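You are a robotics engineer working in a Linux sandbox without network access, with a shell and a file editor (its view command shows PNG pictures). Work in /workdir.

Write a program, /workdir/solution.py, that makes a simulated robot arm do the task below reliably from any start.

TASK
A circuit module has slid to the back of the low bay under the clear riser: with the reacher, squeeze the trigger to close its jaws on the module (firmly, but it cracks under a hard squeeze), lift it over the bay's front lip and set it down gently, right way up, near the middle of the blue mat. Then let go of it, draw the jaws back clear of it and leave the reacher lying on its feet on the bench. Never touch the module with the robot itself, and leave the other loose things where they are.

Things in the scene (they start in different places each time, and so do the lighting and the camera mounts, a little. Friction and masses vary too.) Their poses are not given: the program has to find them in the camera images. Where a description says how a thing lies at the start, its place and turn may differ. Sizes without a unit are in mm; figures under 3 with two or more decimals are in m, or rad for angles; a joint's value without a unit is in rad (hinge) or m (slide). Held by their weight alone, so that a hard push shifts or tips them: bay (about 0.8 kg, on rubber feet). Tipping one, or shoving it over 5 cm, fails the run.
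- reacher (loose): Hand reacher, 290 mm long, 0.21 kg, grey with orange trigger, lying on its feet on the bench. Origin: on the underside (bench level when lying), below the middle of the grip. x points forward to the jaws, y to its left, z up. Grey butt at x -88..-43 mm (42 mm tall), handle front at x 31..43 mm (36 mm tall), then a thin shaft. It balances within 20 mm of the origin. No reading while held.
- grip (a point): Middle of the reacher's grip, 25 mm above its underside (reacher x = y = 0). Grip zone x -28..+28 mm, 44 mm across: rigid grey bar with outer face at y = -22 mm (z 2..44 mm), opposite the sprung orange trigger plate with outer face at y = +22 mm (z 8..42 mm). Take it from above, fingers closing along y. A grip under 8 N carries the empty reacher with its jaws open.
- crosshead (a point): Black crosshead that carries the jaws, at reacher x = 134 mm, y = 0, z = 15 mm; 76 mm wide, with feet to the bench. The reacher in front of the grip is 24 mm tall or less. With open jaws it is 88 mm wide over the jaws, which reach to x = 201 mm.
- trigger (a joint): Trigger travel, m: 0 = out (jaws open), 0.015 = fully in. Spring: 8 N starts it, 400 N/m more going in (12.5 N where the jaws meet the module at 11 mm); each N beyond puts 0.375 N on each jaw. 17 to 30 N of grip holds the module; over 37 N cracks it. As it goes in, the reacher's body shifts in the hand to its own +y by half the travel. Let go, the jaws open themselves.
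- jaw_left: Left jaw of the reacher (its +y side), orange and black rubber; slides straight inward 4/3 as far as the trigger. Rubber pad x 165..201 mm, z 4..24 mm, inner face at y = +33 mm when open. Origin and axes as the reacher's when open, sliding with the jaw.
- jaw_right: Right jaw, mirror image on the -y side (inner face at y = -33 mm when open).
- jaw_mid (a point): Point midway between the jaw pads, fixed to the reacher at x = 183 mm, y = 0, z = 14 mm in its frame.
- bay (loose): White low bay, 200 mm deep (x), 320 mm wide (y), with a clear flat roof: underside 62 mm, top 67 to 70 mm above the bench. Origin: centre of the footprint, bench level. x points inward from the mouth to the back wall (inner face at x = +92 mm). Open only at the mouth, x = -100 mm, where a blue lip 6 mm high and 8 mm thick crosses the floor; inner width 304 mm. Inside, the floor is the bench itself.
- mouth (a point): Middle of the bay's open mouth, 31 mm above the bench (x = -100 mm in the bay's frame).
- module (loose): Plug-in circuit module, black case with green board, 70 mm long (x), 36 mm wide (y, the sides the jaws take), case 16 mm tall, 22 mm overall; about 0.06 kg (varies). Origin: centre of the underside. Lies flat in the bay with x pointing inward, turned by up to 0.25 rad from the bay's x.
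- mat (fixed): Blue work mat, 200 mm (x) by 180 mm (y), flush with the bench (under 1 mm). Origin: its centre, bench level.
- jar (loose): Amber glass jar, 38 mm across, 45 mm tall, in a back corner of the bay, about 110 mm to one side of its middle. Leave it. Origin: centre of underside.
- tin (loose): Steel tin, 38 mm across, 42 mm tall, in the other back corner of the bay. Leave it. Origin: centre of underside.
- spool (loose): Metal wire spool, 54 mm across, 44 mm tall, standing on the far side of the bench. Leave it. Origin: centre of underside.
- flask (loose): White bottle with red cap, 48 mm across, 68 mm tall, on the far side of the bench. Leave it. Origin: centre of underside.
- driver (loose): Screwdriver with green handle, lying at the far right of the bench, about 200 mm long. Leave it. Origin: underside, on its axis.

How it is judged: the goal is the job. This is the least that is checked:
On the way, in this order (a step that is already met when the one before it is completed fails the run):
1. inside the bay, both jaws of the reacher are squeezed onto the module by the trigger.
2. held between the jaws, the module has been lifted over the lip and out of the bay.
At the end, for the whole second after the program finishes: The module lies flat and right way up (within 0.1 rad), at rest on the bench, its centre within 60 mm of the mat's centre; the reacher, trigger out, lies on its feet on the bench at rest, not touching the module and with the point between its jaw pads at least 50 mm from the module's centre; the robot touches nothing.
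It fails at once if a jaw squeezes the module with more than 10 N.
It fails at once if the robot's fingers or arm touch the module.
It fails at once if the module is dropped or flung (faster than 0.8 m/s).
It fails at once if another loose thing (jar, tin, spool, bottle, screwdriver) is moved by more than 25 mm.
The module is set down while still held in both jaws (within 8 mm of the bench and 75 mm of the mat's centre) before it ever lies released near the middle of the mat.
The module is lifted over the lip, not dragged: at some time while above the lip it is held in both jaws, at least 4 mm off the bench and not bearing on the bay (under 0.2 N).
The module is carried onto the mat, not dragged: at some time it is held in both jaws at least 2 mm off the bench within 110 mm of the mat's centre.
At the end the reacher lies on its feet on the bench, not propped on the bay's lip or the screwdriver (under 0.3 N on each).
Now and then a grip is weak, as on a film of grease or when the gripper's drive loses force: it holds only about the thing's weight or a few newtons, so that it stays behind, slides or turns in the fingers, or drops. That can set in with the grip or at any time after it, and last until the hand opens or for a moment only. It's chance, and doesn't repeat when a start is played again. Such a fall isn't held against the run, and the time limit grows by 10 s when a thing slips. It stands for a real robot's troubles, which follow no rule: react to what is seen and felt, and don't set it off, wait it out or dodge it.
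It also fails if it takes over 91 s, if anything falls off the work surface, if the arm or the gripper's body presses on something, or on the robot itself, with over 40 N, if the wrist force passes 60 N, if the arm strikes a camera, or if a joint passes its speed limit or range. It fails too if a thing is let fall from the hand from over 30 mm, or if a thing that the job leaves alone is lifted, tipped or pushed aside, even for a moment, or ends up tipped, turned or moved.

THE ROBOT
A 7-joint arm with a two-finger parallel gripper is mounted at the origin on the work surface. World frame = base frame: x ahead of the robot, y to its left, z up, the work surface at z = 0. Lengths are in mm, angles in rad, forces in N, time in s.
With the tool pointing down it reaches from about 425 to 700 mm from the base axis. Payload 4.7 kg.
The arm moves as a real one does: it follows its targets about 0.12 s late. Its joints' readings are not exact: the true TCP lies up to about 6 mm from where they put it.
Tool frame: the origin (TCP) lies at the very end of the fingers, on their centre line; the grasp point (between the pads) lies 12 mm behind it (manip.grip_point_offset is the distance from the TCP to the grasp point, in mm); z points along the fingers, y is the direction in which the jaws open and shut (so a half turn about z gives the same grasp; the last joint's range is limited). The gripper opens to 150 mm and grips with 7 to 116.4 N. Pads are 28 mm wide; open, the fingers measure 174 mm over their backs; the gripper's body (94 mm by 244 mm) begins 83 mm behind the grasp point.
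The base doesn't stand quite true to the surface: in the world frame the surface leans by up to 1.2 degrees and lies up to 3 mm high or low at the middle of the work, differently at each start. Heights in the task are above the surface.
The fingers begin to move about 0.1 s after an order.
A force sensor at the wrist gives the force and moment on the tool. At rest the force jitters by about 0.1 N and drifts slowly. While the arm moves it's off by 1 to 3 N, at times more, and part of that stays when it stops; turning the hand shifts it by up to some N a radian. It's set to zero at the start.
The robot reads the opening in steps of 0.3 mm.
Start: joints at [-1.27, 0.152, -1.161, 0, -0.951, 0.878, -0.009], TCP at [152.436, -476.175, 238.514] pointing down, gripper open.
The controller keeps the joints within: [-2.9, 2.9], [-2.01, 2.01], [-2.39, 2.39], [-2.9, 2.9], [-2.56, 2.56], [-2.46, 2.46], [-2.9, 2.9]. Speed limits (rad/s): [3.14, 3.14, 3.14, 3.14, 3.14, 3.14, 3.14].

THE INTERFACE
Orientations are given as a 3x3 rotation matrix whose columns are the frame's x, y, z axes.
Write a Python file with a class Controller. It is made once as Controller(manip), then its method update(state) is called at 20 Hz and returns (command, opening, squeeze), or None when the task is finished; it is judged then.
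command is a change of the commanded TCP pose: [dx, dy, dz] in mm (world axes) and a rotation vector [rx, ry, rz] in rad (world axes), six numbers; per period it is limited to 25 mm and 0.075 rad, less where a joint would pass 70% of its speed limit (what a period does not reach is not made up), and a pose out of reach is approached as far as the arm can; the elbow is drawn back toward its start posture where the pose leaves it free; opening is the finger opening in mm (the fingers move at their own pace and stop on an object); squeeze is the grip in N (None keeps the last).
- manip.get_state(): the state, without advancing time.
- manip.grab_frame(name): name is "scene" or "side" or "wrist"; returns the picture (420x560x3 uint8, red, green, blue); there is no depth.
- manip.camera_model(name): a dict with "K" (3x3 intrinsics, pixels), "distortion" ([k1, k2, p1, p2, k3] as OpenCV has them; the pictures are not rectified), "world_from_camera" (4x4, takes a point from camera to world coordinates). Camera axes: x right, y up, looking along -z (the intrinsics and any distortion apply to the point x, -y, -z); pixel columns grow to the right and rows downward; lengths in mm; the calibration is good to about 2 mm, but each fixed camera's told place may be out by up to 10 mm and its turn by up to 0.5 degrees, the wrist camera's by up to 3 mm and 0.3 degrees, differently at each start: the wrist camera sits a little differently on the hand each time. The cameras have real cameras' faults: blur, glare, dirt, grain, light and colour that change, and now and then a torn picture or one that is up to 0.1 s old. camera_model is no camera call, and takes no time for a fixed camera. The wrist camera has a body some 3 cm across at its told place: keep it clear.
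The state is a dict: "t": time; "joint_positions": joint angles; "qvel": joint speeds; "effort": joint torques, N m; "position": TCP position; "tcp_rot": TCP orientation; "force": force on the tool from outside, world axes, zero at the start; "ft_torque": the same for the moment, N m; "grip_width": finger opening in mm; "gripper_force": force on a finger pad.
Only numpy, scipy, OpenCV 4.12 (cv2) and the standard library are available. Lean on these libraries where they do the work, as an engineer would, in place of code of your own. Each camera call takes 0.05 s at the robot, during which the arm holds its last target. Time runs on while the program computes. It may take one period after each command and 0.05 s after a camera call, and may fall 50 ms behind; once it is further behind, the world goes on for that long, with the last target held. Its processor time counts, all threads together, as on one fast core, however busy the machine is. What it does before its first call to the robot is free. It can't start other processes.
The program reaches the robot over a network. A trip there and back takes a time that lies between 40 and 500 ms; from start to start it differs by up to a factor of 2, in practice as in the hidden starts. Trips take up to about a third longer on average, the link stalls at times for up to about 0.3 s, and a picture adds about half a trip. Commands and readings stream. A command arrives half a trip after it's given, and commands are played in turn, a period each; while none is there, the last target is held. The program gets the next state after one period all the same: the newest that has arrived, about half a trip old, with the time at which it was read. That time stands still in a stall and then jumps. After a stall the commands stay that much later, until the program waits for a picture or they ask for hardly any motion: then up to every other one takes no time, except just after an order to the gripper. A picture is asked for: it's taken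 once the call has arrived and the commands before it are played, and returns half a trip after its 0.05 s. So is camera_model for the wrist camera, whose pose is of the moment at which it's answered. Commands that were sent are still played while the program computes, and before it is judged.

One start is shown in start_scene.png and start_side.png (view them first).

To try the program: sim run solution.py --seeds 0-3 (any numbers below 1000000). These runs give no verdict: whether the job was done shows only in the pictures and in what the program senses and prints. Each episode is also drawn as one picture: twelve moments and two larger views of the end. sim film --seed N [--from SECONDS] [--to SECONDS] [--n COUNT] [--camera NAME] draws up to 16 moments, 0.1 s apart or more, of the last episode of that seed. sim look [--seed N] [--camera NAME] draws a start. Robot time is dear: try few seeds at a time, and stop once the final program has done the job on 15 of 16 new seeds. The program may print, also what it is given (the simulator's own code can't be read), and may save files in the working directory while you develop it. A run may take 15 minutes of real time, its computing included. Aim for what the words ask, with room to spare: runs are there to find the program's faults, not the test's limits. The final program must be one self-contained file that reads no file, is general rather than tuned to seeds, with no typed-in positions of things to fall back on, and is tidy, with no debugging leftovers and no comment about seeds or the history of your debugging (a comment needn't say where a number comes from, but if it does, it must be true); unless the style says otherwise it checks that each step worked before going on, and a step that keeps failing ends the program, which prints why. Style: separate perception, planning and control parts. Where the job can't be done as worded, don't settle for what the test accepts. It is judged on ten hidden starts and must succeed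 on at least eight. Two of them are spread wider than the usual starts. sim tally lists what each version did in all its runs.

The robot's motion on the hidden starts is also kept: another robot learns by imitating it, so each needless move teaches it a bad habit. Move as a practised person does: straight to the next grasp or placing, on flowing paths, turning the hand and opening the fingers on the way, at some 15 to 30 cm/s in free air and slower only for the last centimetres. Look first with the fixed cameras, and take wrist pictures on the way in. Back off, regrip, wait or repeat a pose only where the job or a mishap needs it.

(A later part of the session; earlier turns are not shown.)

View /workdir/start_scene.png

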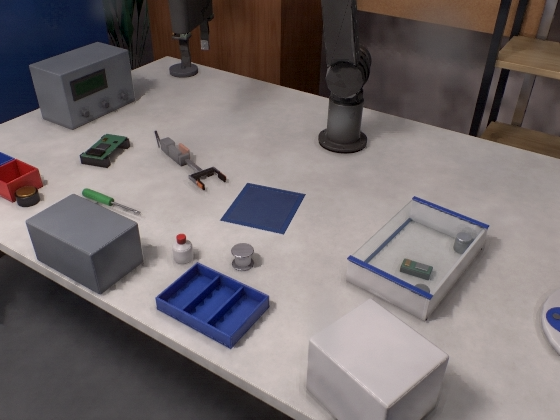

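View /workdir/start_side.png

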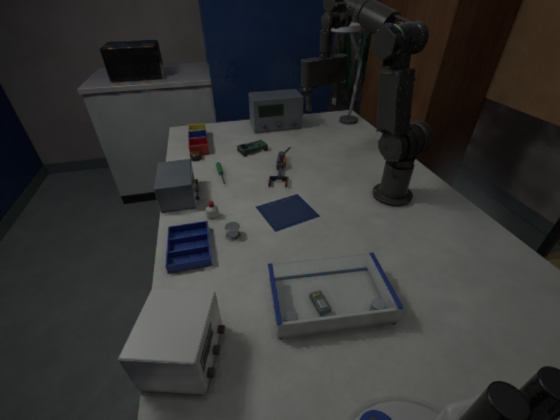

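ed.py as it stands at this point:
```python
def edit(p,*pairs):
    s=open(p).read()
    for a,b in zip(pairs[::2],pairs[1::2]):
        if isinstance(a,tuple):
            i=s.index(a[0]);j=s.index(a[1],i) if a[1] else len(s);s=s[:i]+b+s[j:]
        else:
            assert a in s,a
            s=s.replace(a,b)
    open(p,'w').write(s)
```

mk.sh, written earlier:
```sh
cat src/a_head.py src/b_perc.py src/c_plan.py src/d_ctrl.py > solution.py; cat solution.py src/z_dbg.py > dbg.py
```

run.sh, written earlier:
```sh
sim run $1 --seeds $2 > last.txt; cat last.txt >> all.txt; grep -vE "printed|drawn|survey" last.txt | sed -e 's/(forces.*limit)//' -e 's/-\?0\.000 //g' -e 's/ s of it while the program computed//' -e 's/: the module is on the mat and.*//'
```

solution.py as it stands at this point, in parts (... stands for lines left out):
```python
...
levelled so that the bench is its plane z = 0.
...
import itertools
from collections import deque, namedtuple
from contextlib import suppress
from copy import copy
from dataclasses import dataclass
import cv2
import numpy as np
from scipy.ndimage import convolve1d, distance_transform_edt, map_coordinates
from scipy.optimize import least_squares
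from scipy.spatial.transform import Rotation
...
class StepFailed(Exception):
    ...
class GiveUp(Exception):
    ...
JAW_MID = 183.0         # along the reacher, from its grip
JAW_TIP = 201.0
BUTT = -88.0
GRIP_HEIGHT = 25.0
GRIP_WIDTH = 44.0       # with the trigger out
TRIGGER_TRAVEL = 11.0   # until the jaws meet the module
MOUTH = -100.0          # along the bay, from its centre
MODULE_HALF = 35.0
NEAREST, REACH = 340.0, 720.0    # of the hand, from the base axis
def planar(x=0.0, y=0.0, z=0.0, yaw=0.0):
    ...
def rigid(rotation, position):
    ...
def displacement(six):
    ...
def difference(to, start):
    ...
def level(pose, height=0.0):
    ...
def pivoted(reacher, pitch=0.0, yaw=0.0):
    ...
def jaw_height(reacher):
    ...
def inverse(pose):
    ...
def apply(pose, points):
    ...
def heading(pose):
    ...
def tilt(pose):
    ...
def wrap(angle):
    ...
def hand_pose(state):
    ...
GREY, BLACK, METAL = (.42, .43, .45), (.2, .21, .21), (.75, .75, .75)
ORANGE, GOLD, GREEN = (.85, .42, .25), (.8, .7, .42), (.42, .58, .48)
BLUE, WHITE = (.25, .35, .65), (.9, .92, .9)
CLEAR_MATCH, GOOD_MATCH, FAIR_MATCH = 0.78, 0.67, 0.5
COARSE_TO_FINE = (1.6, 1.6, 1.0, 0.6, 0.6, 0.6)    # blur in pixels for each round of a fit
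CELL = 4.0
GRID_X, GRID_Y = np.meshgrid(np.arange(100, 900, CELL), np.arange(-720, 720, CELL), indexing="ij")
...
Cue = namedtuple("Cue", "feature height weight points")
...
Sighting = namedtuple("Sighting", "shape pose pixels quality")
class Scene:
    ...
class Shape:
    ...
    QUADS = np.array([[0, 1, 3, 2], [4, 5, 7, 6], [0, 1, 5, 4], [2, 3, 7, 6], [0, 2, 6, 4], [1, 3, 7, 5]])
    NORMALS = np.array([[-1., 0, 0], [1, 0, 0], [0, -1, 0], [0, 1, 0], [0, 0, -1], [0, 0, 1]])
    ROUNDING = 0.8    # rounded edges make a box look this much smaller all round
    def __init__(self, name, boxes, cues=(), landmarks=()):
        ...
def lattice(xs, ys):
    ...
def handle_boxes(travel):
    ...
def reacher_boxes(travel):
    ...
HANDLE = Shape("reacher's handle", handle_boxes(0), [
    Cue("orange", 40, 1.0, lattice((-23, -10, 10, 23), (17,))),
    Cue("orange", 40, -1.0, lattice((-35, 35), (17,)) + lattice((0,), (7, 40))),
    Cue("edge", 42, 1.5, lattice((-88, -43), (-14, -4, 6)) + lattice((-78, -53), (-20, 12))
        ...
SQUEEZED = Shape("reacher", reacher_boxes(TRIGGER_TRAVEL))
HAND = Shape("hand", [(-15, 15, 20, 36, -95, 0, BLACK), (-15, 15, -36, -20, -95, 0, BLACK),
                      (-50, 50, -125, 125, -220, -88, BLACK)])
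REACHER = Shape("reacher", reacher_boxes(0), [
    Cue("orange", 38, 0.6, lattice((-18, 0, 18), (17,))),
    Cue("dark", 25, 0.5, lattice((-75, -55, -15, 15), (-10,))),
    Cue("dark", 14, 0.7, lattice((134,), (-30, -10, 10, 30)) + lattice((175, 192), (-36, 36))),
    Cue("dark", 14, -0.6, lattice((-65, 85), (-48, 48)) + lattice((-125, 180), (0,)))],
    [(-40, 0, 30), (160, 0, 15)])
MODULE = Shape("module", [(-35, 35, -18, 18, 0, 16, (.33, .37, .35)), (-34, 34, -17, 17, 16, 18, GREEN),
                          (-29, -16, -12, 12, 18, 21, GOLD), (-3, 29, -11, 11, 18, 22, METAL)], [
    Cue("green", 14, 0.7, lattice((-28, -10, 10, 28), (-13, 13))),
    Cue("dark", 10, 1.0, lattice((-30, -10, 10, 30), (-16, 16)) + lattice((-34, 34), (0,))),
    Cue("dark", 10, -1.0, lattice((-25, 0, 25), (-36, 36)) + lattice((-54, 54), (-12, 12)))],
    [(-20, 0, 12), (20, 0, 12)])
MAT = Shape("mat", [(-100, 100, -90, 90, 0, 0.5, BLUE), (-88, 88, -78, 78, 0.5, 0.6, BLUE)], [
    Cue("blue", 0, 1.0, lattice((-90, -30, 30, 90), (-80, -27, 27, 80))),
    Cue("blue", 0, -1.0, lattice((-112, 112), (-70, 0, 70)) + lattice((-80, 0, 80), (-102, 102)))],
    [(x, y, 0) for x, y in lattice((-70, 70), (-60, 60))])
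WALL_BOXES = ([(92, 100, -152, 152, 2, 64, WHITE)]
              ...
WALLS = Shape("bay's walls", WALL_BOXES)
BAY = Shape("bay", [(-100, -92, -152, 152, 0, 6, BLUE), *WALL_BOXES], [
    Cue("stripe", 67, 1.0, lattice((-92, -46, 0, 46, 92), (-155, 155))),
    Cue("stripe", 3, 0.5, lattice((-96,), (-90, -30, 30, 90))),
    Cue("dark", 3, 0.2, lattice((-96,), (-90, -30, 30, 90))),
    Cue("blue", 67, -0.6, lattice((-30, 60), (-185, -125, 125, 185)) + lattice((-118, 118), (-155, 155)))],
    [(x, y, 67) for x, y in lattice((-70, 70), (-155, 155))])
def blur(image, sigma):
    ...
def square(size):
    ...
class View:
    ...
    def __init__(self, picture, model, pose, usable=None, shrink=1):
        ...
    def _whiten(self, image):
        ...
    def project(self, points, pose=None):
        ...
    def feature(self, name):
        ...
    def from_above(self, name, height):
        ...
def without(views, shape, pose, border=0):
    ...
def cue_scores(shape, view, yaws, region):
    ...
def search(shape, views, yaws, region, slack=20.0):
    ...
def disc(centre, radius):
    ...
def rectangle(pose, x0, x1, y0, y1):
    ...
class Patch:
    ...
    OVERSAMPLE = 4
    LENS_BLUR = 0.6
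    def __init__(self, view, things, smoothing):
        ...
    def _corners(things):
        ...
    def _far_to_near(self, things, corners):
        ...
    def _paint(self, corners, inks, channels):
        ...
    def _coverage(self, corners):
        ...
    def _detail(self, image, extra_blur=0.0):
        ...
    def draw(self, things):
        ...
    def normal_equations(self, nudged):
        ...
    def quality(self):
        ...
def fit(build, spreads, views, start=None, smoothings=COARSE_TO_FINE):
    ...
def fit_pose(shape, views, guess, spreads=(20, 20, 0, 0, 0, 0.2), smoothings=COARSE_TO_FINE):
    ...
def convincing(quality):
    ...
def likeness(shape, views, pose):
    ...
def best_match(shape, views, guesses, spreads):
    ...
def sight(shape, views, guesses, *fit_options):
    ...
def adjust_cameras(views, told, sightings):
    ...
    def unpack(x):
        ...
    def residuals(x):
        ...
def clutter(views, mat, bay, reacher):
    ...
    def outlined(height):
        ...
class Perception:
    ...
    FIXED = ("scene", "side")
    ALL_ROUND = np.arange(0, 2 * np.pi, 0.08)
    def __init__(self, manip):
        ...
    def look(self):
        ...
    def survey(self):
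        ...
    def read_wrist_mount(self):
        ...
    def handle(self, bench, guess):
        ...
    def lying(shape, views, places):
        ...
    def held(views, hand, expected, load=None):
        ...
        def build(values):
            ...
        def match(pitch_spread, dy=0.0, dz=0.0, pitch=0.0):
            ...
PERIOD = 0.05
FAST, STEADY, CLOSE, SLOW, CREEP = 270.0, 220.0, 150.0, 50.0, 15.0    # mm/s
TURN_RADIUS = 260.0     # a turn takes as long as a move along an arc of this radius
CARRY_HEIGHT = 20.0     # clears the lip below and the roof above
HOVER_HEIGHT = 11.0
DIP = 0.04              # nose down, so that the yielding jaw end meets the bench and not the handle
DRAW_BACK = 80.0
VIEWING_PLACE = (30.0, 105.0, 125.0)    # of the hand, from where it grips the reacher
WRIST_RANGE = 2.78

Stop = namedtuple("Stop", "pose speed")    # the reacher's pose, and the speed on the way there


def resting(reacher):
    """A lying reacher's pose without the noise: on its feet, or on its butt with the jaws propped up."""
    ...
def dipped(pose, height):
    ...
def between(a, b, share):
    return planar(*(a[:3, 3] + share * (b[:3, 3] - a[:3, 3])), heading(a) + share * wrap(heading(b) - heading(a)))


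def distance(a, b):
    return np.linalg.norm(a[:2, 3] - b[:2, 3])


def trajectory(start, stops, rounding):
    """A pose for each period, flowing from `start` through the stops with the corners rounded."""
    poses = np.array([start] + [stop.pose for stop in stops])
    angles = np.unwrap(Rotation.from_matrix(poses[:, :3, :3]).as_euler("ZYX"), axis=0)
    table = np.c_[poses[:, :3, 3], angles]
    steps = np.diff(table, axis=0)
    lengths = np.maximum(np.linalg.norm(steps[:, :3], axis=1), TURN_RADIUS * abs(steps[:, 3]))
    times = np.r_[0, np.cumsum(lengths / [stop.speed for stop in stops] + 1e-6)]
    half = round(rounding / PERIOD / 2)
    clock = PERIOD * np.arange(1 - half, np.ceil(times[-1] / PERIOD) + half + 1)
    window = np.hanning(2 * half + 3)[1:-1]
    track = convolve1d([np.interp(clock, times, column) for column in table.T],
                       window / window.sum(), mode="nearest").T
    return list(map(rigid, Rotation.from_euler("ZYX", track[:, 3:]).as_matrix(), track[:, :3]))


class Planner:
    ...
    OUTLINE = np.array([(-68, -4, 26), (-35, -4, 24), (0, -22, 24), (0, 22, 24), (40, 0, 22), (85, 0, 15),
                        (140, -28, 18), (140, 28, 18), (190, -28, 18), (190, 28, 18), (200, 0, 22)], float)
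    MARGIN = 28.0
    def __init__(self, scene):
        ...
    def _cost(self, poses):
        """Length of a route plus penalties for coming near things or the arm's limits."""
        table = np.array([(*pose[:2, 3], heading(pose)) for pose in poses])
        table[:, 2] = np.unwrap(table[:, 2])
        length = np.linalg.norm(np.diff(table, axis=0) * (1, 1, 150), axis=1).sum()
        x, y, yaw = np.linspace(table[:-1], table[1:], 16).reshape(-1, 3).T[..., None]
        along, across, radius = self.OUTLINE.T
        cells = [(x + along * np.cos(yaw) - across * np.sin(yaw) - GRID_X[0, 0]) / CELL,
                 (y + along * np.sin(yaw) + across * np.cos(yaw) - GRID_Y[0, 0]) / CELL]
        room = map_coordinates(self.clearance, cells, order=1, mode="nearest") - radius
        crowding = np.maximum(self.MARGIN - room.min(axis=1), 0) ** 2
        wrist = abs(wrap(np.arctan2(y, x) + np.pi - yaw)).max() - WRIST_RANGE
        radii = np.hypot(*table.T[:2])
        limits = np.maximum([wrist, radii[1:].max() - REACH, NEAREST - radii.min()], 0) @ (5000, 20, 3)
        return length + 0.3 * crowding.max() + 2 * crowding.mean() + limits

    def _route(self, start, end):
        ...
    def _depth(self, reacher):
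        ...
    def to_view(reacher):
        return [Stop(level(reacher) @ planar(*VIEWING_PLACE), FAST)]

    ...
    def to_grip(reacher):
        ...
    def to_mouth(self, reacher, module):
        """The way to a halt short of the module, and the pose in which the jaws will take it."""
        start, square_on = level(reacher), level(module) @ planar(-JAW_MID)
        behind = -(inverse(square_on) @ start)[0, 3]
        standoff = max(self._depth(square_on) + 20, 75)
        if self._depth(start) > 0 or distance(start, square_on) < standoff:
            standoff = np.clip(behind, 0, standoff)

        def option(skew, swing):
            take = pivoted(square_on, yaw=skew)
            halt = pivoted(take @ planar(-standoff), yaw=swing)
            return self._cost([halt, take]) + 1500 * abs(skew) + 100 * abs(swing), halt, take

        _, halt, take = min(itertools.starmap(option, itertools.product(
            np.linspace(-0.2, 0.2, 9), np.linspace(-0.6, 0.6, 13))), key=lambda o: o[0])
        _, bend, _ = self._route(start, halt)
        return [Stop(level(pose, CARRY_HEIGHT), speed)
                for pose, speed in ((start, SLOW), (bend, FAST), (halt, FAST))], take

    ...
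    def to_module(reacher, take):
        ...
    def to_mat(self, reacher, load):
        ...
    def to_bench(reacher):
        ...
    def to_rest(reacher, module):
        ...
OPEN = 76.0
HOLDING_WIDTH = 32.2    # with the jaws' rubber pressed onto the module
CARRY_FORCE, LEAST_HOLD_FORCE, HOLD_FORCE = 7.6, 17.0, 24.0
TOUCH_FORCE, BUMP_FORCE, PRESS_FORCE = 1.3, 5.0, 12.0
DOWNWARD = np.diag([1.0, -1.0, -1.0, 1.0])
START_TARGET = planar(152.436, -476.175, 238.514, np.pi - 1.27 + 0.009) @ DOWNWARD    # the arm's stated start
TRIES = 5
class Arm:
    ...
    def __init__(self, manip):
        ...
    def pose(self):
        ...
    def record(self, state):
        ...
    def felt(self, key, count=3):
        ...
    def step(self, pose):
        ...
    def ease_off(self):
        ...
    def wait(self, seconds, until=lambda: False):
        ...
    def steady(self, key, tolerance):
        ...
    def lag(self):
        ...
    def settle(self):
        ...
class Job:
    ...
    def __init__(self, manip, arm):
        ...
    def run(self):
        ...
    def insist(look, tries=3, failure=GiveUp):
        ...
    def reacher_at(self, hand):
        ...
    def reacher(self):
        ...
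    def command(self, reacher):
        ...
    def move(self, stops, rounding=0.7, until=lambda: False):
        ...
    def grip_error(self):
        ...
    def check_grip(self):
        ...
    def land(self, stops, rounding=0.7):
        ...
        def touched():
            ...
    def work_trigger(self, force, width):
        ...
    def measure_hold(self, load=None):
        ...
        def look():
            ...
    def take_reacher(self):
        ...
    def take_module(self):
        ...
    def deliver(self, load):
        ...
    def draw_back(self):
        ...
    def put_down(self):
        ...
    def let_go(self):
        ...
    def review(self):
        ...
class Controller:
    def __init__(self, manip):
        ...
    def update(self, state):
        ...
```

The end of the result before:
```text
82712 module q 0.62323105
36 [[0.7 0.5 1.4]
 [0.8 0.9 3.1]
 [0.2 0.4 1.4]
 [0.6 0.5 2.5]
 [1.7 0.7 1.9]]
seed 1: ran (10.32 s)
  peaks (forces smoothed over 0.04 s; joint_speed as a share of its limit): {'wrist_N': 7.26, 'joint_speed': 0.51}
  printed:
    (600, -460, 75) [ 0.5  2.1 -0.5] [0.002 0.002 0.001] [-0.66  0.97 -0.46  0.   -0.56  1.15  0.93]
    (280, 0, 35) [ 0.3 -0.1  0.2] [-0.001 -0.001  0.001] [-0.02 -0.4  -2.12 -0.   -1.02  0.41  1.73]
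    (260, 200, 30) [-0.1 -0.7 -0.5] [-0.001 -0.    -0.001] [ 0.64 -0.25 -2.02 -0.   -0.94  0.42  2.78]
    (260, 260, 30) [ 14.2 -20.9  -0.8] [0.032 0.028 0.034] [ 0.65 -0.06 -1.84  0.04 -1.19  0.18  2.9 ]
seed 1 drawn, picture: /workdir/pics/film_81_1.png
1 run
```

```bash
cd /workdir; python3 - <<'E'
from ed import edit
edit('src/c_plan.py','def trajectory','''def wrist_excess(x, y, yaw):
    """How far the arm's last joint is beyond its working range with the reacher's grip there."""
    return np.pi / 2 + wrap(np.arctan2(y, x) + np.pi / 2 - yaw) - WRIST_RANGE


def trajectory''',"abs(wrap(np.arctan2(y, x) + np.pi - yaw)).max() - WRIST_RANGE","wrist_excess(x, y, yaw).max()",
"        return [Stop(level(reacher) @ planar(*VIEWING_PLACE), FAST)]","""        excess = wrist_excess(*apply(level(reacher), VIEWING_PLACE)[:2], heading(reacher))
        return [Stop(level(reacher) @ planar(yaw=max(excess, 0)) @ planar(*VIEWING_PLACE), FAST)]""",
"np.linspace(-0.2, 0.2, 9)","np.linspace(-0.3, 0.3, 13)")
E
sh mk.sh; sed 's/^WRIST_RANGE = 2.78/WRIST_RANGE = 2.1/' dbg.py > x1.py; sh run.sh x1.py 4; sed -n '/^# Planning/,$p' solution.py; awk 'length>120' solution.py; wc solution.py
```

```text
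seed 4: ran (24.42 s, 1.68)
  peaks : {'wrist_N': 6.68, 'joint_speed': 0.34}
    id 96020
    3.8 handle cpu 0.10 -0.4 2.0 3.3 -0.039 q [0.53|0.51|0.68]
    9.8 held cpu 0.08 [5.2 -0.8 5.6 0.021] q [0.78 0.87]
    14.3 held cpu 0.13 [0.9 0.9 -0.4 0.002 -0.002, 180.5 0.0 -0.4 -0.012 0.000] q [0.84 0.77]
    17.6 held cpu 0.09 [-3.6 -2.3 -2.7 0.008 -0.008, 181.9 -0.0 -0.0 -0.035 0.000] q [0.85 0.88]
    22.9 lying cpu 0.25 (-0.8 -2.5 0.7 -0.002 0.004 -0.001, (266.3)) q [0.8 0.86]
    23.1 lying cpu 0.13 (-0.8 -1.0 0.8 -0.010 -0.017 -0.016, (5.6)) q [0.93 0.66]
    Done
1 run
# Planning
# ----------------------------------------------------------------------------

PERIOD = 0.05
FAST, STEADY, CLOSE, SLOW, CREEP = 270.0, 220.0, 150.0, 50.0, 15.0    # mm/s
TURN_RADIUS = 260.0     # a turn takes as long as a move along an arc of this radius
CARRY_HEIGHT = 20.0     # clears the lip below and the roof above
HOVER_HEIGHT = 11.0
DIP = 0.04              # nose down, so that the yielding jaw end meets the bench and not the handle
DRAW_BACK = 80.0
VIEWING_PLACE = (30.0, 105.0, 125.0)    # of the hand, from where it grips the reacher
WRIST_RANGE = 2.78

Stop = namedtuple("Stop", "pose speed")    # the reacher's pose, and the speed on the way there


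def resting(reacher):
    """A lying reacher's pose without the noise: on its feet, or on its butt with the jaws propped up."""
    raised = jaw_height(reacher)
    pitch = -raised / (JAW_MID - BUTT) if raised > 5 else 0.0
    return level(reacher) @ displacement([BUTT, 0, 0, 0, pitch, 0]) @ planar(-BUTT)


def dipped(pose, height):
    return pivoted(level(pose, height), pitch=DIP)


def between(a, b, share):
    return planar(*(a[:3, 3] + share * (b[:3, 3] - a[:3, 3])), heading(a) + share * wrap(heading(b) - heading(a)))


def distance(a, b):
    return np.linalg.norm(a[:2, 3] - b[:2, 3])


def wrist_excess(x, y, yaw):
    """How far the arm's last joint is beyond its working range with the reacher's grip there."""
    return np.pi / 2 + wrap(np.arctan2(y, x) + np.pi / 2 - yaw) - WRIST_RANGE


def trajectory(start, stops, rounding):
    """A pose for each period, flowing from `start` through the stops with the corners rounded."""
    poses = np.array([start] + [stop.pose for stop in stops])
    angles = np.unwrap(Rotation.from_matrix(poses[:, :3, :3]).as_euler("ZYX"), axis=0)
    table = np.c_[poses[:, :3, 3], angles]
    steps = np.diff(table, axis=0)
    lengths = np.maximum(np.linalg.norm(steps[:, :3], axis=1), TURN_RADIUS * abs(steps[:, 3]))
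    times = np.r_[0, np.cumsum(lengths / [stop.speed for stop in stops] + 1e-6)]
    half = round(rounding / PERIOD / 2)
    clock = PERIOD * np.arange(1 - half, np.ceil(times[-1] / PERIOD) + half + 1)
    window = np.hanning(2 * half + 3)[1:-1]
    track = convolve1d([np.interp(clock, times, column) for column in table.T],
                       window / window.sum(), mode="nearest").T
    return list(map(rigid, Rotation.from_euler("ZYX", track[:, 3:]).as_matrix(), track[:, :3]))


class Planner:
    """Lays out short paths for the reacher that keep clear of the bay and the other things."""

    # Circles (x, y, radius) that cover the reacher and the fingers on it.
    OUTLINE = np.array([(-68, -4, 26), (-35, -4, 24), (0, -22, 24), (0, 22, 24), (40, 0, 22), (85, 0, 15),
                        (140, -28, 18), (140, 28, 18), (190, -28, 18), (190, 28, 18), (200, 0, 22)], float)
    MARGIN = 28.0

    def __init__(self, scene):
        self.bay, self.mat = scene.bay, scene.mat
        walls = rectangle(self.bay, MOUTH, 100, -160, 160) & ~rectangle(self.bay, MOUTH, 92, -152, 152)
        corners = rectangle(self.bay, 35, 92, 90, 152) | rectangle(self.bay, 35, 92, -152, -90)
        taken = scene.clutter | walls | corners
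        self.clearance = CELL * (distance_transform_edt(~taken) - distance_transform_edt(taken))

    def _cost(self, poses):
        """Length of a route plus penalties for coming near things or the arm's limits."""
        table = np.array([(*pose[:2, 3], heading(pose)) for pose in poses])
        table[:, 2] = np.unwrap(table[:, 2])
        length = np.linalg.norm(np.diff(table, axis=0) * (1, 1, 150), axis=1).sum()
        x, y, yaw = np.linspace(table[:-1], table[1:], 16).reshape(-1, 3).T[..., None]
        along, across, radius = self.OUTLINE.T
        cells = [(x + along * np.cos(yaw) - across * np.sin(yaw) - GRID_X[0, 0]) / CELL,
                 (y + along * np.sin(yaw) + across * np.cos(yaw) - GRID_Y[0, 0]) / CELL]
        room = map_coordinates(self.clearance, cells, order=1, mode="nearest") - radius
        crowding = np.maximum(self.MARGIN - room.min(axis=1), 0) ** 2
        wrist = wrist_excess(x, y, yaw).max()
        radii = np.hypot(*table.T[:2])
        limits = np.maximum([wrist, radii[1:].max() - REACH, NEAREST - radii.min()], 0) @ (5000, 20, 3)
        return length + 0.3 * crowding.max() + 2 * crowding.mean() + limits

    def _route(self, start, end):
        """Poses from start to end: straight, or bent once where that passes things better."""
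        bends = itertools.product((0.5, 0.25, 0.75, 0.05), (0, -20, 20, -45, 45, -80, 80), (0, -0.15, 0.15, -0.3, 0.3))
        return min(([start, between(start, end, share) @ planar(0, aside, 0, turn), end]
                    for share, aside, turn in bends), key=lambda poses: round(self._cost(poses)))

    def _depth(self, reacher):
        """How far the reacher reaches into the bay; negative when it is outside."""
        return apply(inverse(self.bay) @ reacher, [(JAW_TIP, -44, 0), (JAW_TIP, 44, 0)])[:, 0].max() - MOUTH

    @staticmethod
    def to_view(reacher):
        excess = wrist_excess(*apply(level(reacher), VIEWING_PLACE)[:2], heading(reacher))
        return [Stop(level(reacher) @ planar(yaw=max(excess, 0)) @ planar(*VIEWING_PLACE), FAST)]

    @staticmethod
    def to_grip(reacher):
        return [Stop(reacher @ planar(z=66), FAST), Stop(reacher @ planar(z=5), CLOSE), Stop(reacher, SLOW)]

    def to_mouth(self, reacher, module):
        """The way to a halt short of the module, and the pose in which the jaws will take it."""
        start, square_on = level(reacher), level(module) @ planar(-JAW_MID)
        behind = -(inverse(square_on) @ start)[0, 3]
        standoff = max(self._depth(square_on) + 20, 75)
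        if self._depth(start) > 0 or distance(start, square_on) < standoff:
            standoff = np.clip(behind, 0, standoff)

        def option(skew, swing):
            take = pivoted(square_on, yaw=skew)
            halt = pivoted(take @ planar(-standoff), yaw=swing)
            return self._cost([halt, take]) + 1500 * abs(skew) + 100 * abs(swing), halt, take

        _, halt, take = min(itertools.starmap(option, itertools.product(
            np.linspace(-0.3, 0.3, 13), np.linspace(-0.6, 0.6, 13))), key=lambda o: o[0])
        _, bend, _ = self._route(start, halt)
        return [Stop(level(pose, CARRY_HEIGHT), speed)
                for pose, speed in ((start, SLOW), (bend, FAST), (halt, FAST))], take

    @staticmethod
    def to_module(reacher, take):
        """In over the lip and down around the module, allowing for the shift that the squeeze brings."""
        take = take @ planar(y=-TRIGGER_TRAVEL / 3)
        stops = [Stop(dipped(take @ planar(-4), CARRY_HEIGHT - 4), CLOSE), Stop(dipped(take, -0.5), SLOW)]
        if distance(reacher, take) > 70:
            stops.insert(0, Stop(level(take @ planar(-50), CARRY_HEIGHT), STEADY))
        if jaw_height(reacher) < CARRY_HEIGHT - 7:
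            stops.insert(0, Stop(level(reacher, CARRY_HEIGHT), CREEP))
        return stops

    def to_mat(self, reacher, load):
        """Out over the lip and on to just above the mat, with room behind to draw back into."""
        start = level(reacher)
        inward = (inverse(self.bay) @ self.mat)[0, 3] - (MOUTH - MODULE_HALF - 35)
        spot = self.mat[:2, 3] - np.clip(inward, 0, 35) * self.bay[:2, 0]
        options = [planar(*spot, 0, heading(start) + turn) @ planar(-load[0, 3]) for turn in np.linspace(-1, 1, 41)]
        end = min(options, key=lambda pose: self._cost([pose, pose @ planar(-DRAW_BACK)])
                  + 0.2 * distance(start, pose) + 60 * abs(wrap(heading(pose) - heading(start))))
        _, bend, _ = self._route(start, end)
        rise = [Stop(dipped(start, CARRY_HEIGHT), CREEP)] if jaw_height(reacher) < CARRY_HEIGHT - 7 else []
        return [*rise, Stop(dipped(bend, CARRY_HEIGHT), STEADY),
                Stop(dipped(between(bend, end, 0.75), CARRY_HEIGHT - 2), STEADY),
                Stop(dipped(end, HOVER_HEIGHT), STEADY)]

    @staticmethod
    def to_bench(reacher):
        """Down until the module bears lightly on the bench."""
        return [Stop(dipped(reacher, 3), SLOW), Stop(dipped(reacher, -10), CREEP)]

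    @staticmethod
    def to_rest(reacher, module):
        """Straight back from the module, just off the bench, and down onto its feet."""
        start = level(reacher)
        ahead = (inverse(start) @ module)[0, 3] - JAW_MID
        end = start @ planar(min(ahead - DRAW_BACK, 0))
        return [Stop(dipped(start, 6), SLOW), Stop(level(end, 8), CLOSE), Stop(level(end, 3), SLOW),
                Stop(level(end, -2.5), CREEP)]


# ----------------------------------------------------------------------------
# Control
# ----------------------------------------------------------------------------

OPEN = 76.0
HOLDING_WIDTH = 32.2    # with the jaws' rubber pressed onto the module
CARRY_FORCE, LEAST_HOLD_FORCE, HOLD_FORCE = 7.6, 17.0, 24.0
TOUCH_FORCE, BUMP_FORCE, PRESS_FORCE = 1.3, 5.0, 12.0
DOWNWARD = np.diag([1.0, -1.0, -1.0, 1.0])
START_TARGET = planar(152.436, -476.175, 238.514, np.pi - 1.27 + 0.009) @ DOWNWARD    # the arm's stated start
TRIES = 5


class Arm:
    """Streams pose changes to the robot. Its generators yield one change for each period."""

    def __init__(self, manip):
        self.manip = manip
        self.target = START_TARGET
        self.opening, self.squeeze = 150.0, CARRY_FORCE
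        self.recent = deque([manip.get_state()], maxlen=7)

    @property
    def pose(self):
        return hand_pose(self.manip.get_state())

    def record(self, state):
        if state["t"] > self.recent[-1]["t"]:
            self.recent.append(state)

    def felt(self, key, count=3):
        """The median of the latest readings, which passes over the arm's jolts."""
        return np.median([state[key] for state in self.recent][-count:], axis=0)

    def step(self, pose):
        change, self.target = difference(pose, self.target), pose
        return change

    def ease_off(self):
        """Raise the target to the height at which the hand was stopped."""
        return self.step(planar(z=np.clip(self.pose[2, 3] - self.target[2, 3], 0, 20)) @ self.target)

    def wait(self, seconds, until=lambda: False):
        for _ in range(round(seconds / PERIOD)):
            if until():
                return
            yield np.zeros(6)

    def steady(self, key, tolerance):
        """Whether fresh readings show hardly any change."""
        first, *_, last = [state[key] for state in self.recent][-3:]
        return np.linalg.norm(last - first) < tolerance

    def lag(self):
        return np.linalg.norm(difference(self.target, self.pose) * (1, 1, 1, 150, 150, 150))

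    def settle(self):
        yield from self.wait(1.0, lambda: self.lag() < 5 and self.steady("position", 2.5))
        if self.lag() > 8 and self.steady("position", 0.5):    # the robot drops what it could not reach
            self.target = self.pose


class Job:
    """The steps of the task, each checked, with a fresh grip after a mishap."""

    def __init__(self, manip, arm):
        self.arm, self.eyes = arm, Perception(manip)
        self.fresh_hold = planar(z=GRIP_HEIGHT - manip.grip_point_offset) @ DOWNWARD
        self.hold = self.fresh_hold     # the hand's pose in the reacher's frame
        self.width = None               # the finger opening to be expected while the reacher is held
        self.surveyed = self.bench = None   # the bench in the world: as surveyed, and as the hand last found it
        self.scene = self.planner = None
        self.delivered = False

    def run(self):
        try:
            self.surveyed, self.scene = self.insist(self.eyes.survey)
            self.planner = Planner(self.scene)
            self.eyes.read_wrist_mount()
            for _ in range(TRIES):
                try:
                    yield from self.take_reacher()
                    if not self.delivered:
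                        load = yield from self.take_module()
                        yield from self.deliver(load)
                    yield from self.draw_back()
                except StepFailed as trouble:
                    print(f"Mishap: {trouble}.")
                    with suppress(StepFailed):
                        yield from self.put_down()
                with suppress(StepFailed):
                    yield from self.let_go()
                if self.insist(self.review):
                    print("Done: the module is on the mat and the reacher lies clear of it.")
                    return
            raise GiveUp(f"the job was not done in {TRIES} tries")
        except GiveUp as reason:
            print(f"Stopping: {reason}.")

    @staticmethod
    def insist(look, tries=3, failure=GiveUp):
        """Look again if a picture was of no use."""
        for _ in range(tries):
            try:
                return look()
            except StepFailed as trouble:
                reason = str(trouble)
        raise failure(reason)

    # Motions

    def reacher_at(self, hand):
        return inverse(self.bench) @ hand @ inverse(self.hold)

    @property
    def reacher(self):
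        return self.reacher_at(self.arm.target)

    def command(self, reacher):
        return self.arm.step(self.bench @ reacher @ self.hold)

    def move(self, stops, rounding=0.7, until=lambda: False):
        """Play a path, breaking off on a bump or when the grip changes."""
        calm = self.arm.felt("force", 7)
        for pose in trajectory(self.reacher, stops, rounding):
            if until():
                return
            if self.arm.felt("force")[2] - calm[2] > PRESS_FORCE:
                yield self.arm.ease_off()
                raise StepFailed("the hand or the reacher came down on something")
            if np.linalg.norm((self.arm.felt("force", 7) - calm)[:2]) > BUMP_FORCE:
                raise StepFailed("the hand or the reacher bumped into something")
            self.check_grip()
            yield self.command(pose)

    def grip_error(self):
        """The finger opening's departure from the expected one, as a share of what is allowed."""
        if self.width is None:
            return 0.0
        return abs(self.arm.felt("grip_width") - self.width) / (3.0 if self.width == GRIP_WIDTH else 1.6)

    def check_grip(self):
        if self.grip_error() > 1:
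            raise StepFailed(f"the fingers are {self.arm.felt('grip_width'):.1f} mm apart, not {self.width:.0f} mm")
        if self.width is not None and max(state["gripper_force"] for state in self.arm.recent) < 0.6 * CARRY_FORCE:
            raise StepFailed("the grip has gone weak")

    def land(self, stops, rounding=0.7):
        """Follow stops that lead down to the bench until it is felt. Tells whether it was."""
        end, calm = stops[-1].pose, self.arm.felt("force")[2]

        def touched():
            at = self.reacher_at(self.arm.pose)
            expected = distance(at, end) < 8 and jaw_height(at) < 4
            return self.arm.felt("force")[2] - calm > (TOUCH_FORCE if expected else BUMP_FORCE)

        yield from self.move(stops, rounding, touched)
        yield from self.arm.wait(0.8, lambda: touched() or self.reacher_at(self.arm.pose)[2, 3] < end[2, 3] + 1.2)
        if not touched():
            return False
        yield self.arm.ease_off()
        if distance(self.reacher, end) > 8:
            raise StepFailed("the reacher met the bench short of its place")
        return True

    def work_trigger(self, force, width):
        """Change the grip gradually, and wait for the trigger to follow."""
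        for squeeze in np.linspace(self.arm.squeeze, force, 9)[1:]:
            self.arm.squeeze = squeeze
            yield from self.arm.wait(PERIOD)
        self.hold, self.width = planar(y=(width - self.width) / 2) @ self.hold, width
        if width == GRIP_WIDTH:
            self.arm.opening = GRIP_WIDTH - 1    # the spring alone can hardly push the fingers right out
        yield from self.arm.wait(1.5, lambda: self.grip_error() < 0.8)
        self.arm.opening = 0.0
        self.check_grip()

    def measure_hold(self, load=None):
        """See how the reacher sits in the hand and allow for it. Returns where the module sits in it."""
        def look():
            views = self.eyes.look()
            hand = self.arm.pose
            return hand, self.eyes.held(views, inverse(self.bench) @ hand, self.reacher_at(hand), load)

        yield from self.arm.settle()
        hand, (reacher, *module) = self.insist(look, 2, StepFailed)
        slip = difference(inverse(self.reacher_at(hand)) @ reacher, np.eye(4))
        if abs(slip[0]) > 20 or abs(slip[4]) > 0.08 or min(reacher[2, 3], jaw_height(reacher)) < 2:
            raise StepFailed("the reacher has slipped in the fingers")
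        # The jaws' place is seen better than the pitch, so a small change of pitch is mostly discounted.
        believed = pivoted(reacher, pitch=-np.clip(0.7 * slip[4], -0.02, 0.02))
        self.bench = self.bench @ planar(*(self.reacher_at(hand)[:3, 3] - believed[:3, 3]))
        self.hold = inverse(self.bench @ believed) @ hand
        if not module:
            return None
        if tilt(module[0]) > 0.3 or module[0][2, 3] < max(jaw_height(reacher) - 8, 2):
            raise StepFailed("the module is not hanging level in the jaws")
        return inverse(believed) @ module[0]

    # Steps

    def take_reacher(self):
        self.bench, self.hold, self.arm.opening = self.surveyed, self.fresh_hold, OPEN
        yield from self.move(self.planner.to_view(self.scene.reacher))
        yield from self.arm.settle()
        seen = self.insist(lambda: self.eyes.handle(self.bench, self.scene.reacher))
        self.bench = self.bench @ planar(*(seen[:3, 3] - self.scene.reacher[:3, 3]))
        self.scene.reacher = rigid(seen[:3, :3], self.scene.reacher[:3, 3])
        yield from self.move(self.planner.to_grip(self.scene.reacher))
        self.arm.opening, self.arm.squeeze, self.width = 0.0, CARRY_FORCE, GRIP_WIDTH
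        yield from self.arm.wait(3, lambda: self.arm.felt("grip_width") < GRIP_WIDTH + 2
                                 and self.arm.steady("grip_width", 0.4))
        self.check_grip()

    def take_module(self):
        stops, take = self.planner.to_mouth(self.reacher, self.scene.module)
        yield from self.move(stops)
        yield from self.measure_hold()
        yield from self.land(self.planner.to_module(self.reacher, take))
        yield from self.work_trigger(HOLD_FORCE, HOLDING_WIDTH)
        yield from self.move([Stop(dipped(self.reacher, CARRY_HEIGHT), SLOW)], rounding=0.3)
        return (yield from self.measure_hold(planar(JAW_MID)))

    def deliver(self, load):
        yield from self.move(self.planner.to_mat(self.reacher, load))
        load = yield from self.measure_hold(load)
        if not (yield from self.land(self.planner.to_bench(self.reacher), rounding=0.3)):
            raise StepFailed("the bench was not felt under the module")
        self.scene.module = self.reacher @ load
        yield from self.work_trigger(CARRY_FORCE, GRIP_WIDTH)
        self.delivered = True

    def draw_back(self):
        yield from self.land(self.planner.to_rest(self.reacher, self.scene.module))

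    def put_down(self):
        """After a mishap, lower whatever the hand still holds: slowly and loosely, as it may hang low."""
        self.width = None
        yield from self.arm.settle()
        width = self.arm.felt("grip_width")
        self.arm.squeeze = min(self.arm.squeeze, LEAST_HOLD_FORCE if abs(width - HOLDING_WIDTH) < 2 else CARRY_FORCE)
        if width > 25 and self.reacher[2, 3] < 2 * CARRY_HEIGHT and self.arm.opening < OPEN:
            yield from self.land([Stop(level(self.reacher), CREEP)], rounding=0.3)

    def let_go(self):
        self.scene.reacher = level(self.reacher)
        self.arm.opening, self.width = OPEN, None
        yield from self.arm.wait(2, lambda: self.arm.felt("grip_width") > GRIP_WIDTH + 6)
        yield from self.move([Stop(level(self.reacher, 85), STEADY)], rounding=0.5)
        yield from self.arm.settle()

    def review(self):
        """Find the reacher and the module again, and tell whether the job is done."""
        scene, views = self.scene, self.eyes.look()
        reacher = self.eyes.lying(REACHER, views, [(scene.reacher, 600)])
        scene.reacher = resting(reacher)
        jaws = scene.reacher @ planar(JAW_MID)
        scene.module = self.eyes.lying(MODULE, without(views, REACHER, reacher), [
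            (scene.module, 30), (between(jaws, scene.module, 0.5), distance(jaws, scene.module) / 2 + 50)])
        self.delivered &= distance(scene.module, scene.mat) < 45 and tilt(scene.module) < 0.2
        return self.delivered and distance(jaws, scene.module) > 62 and jaw_height(scene.reacher) < 8


class Controller:
    def __init__(self, manip):
        self.arm = Arm(manip)
        self.job = Job(manip, self.arm)
        self.steps = self.job.run()

    def update(self, state):
        self.arm.record(state)
        change = next(self.steps, None)
        return None if change is None else (change, self.arm.opening, self.arm.squeeze)
 1089  6305 53213 solution.py
```

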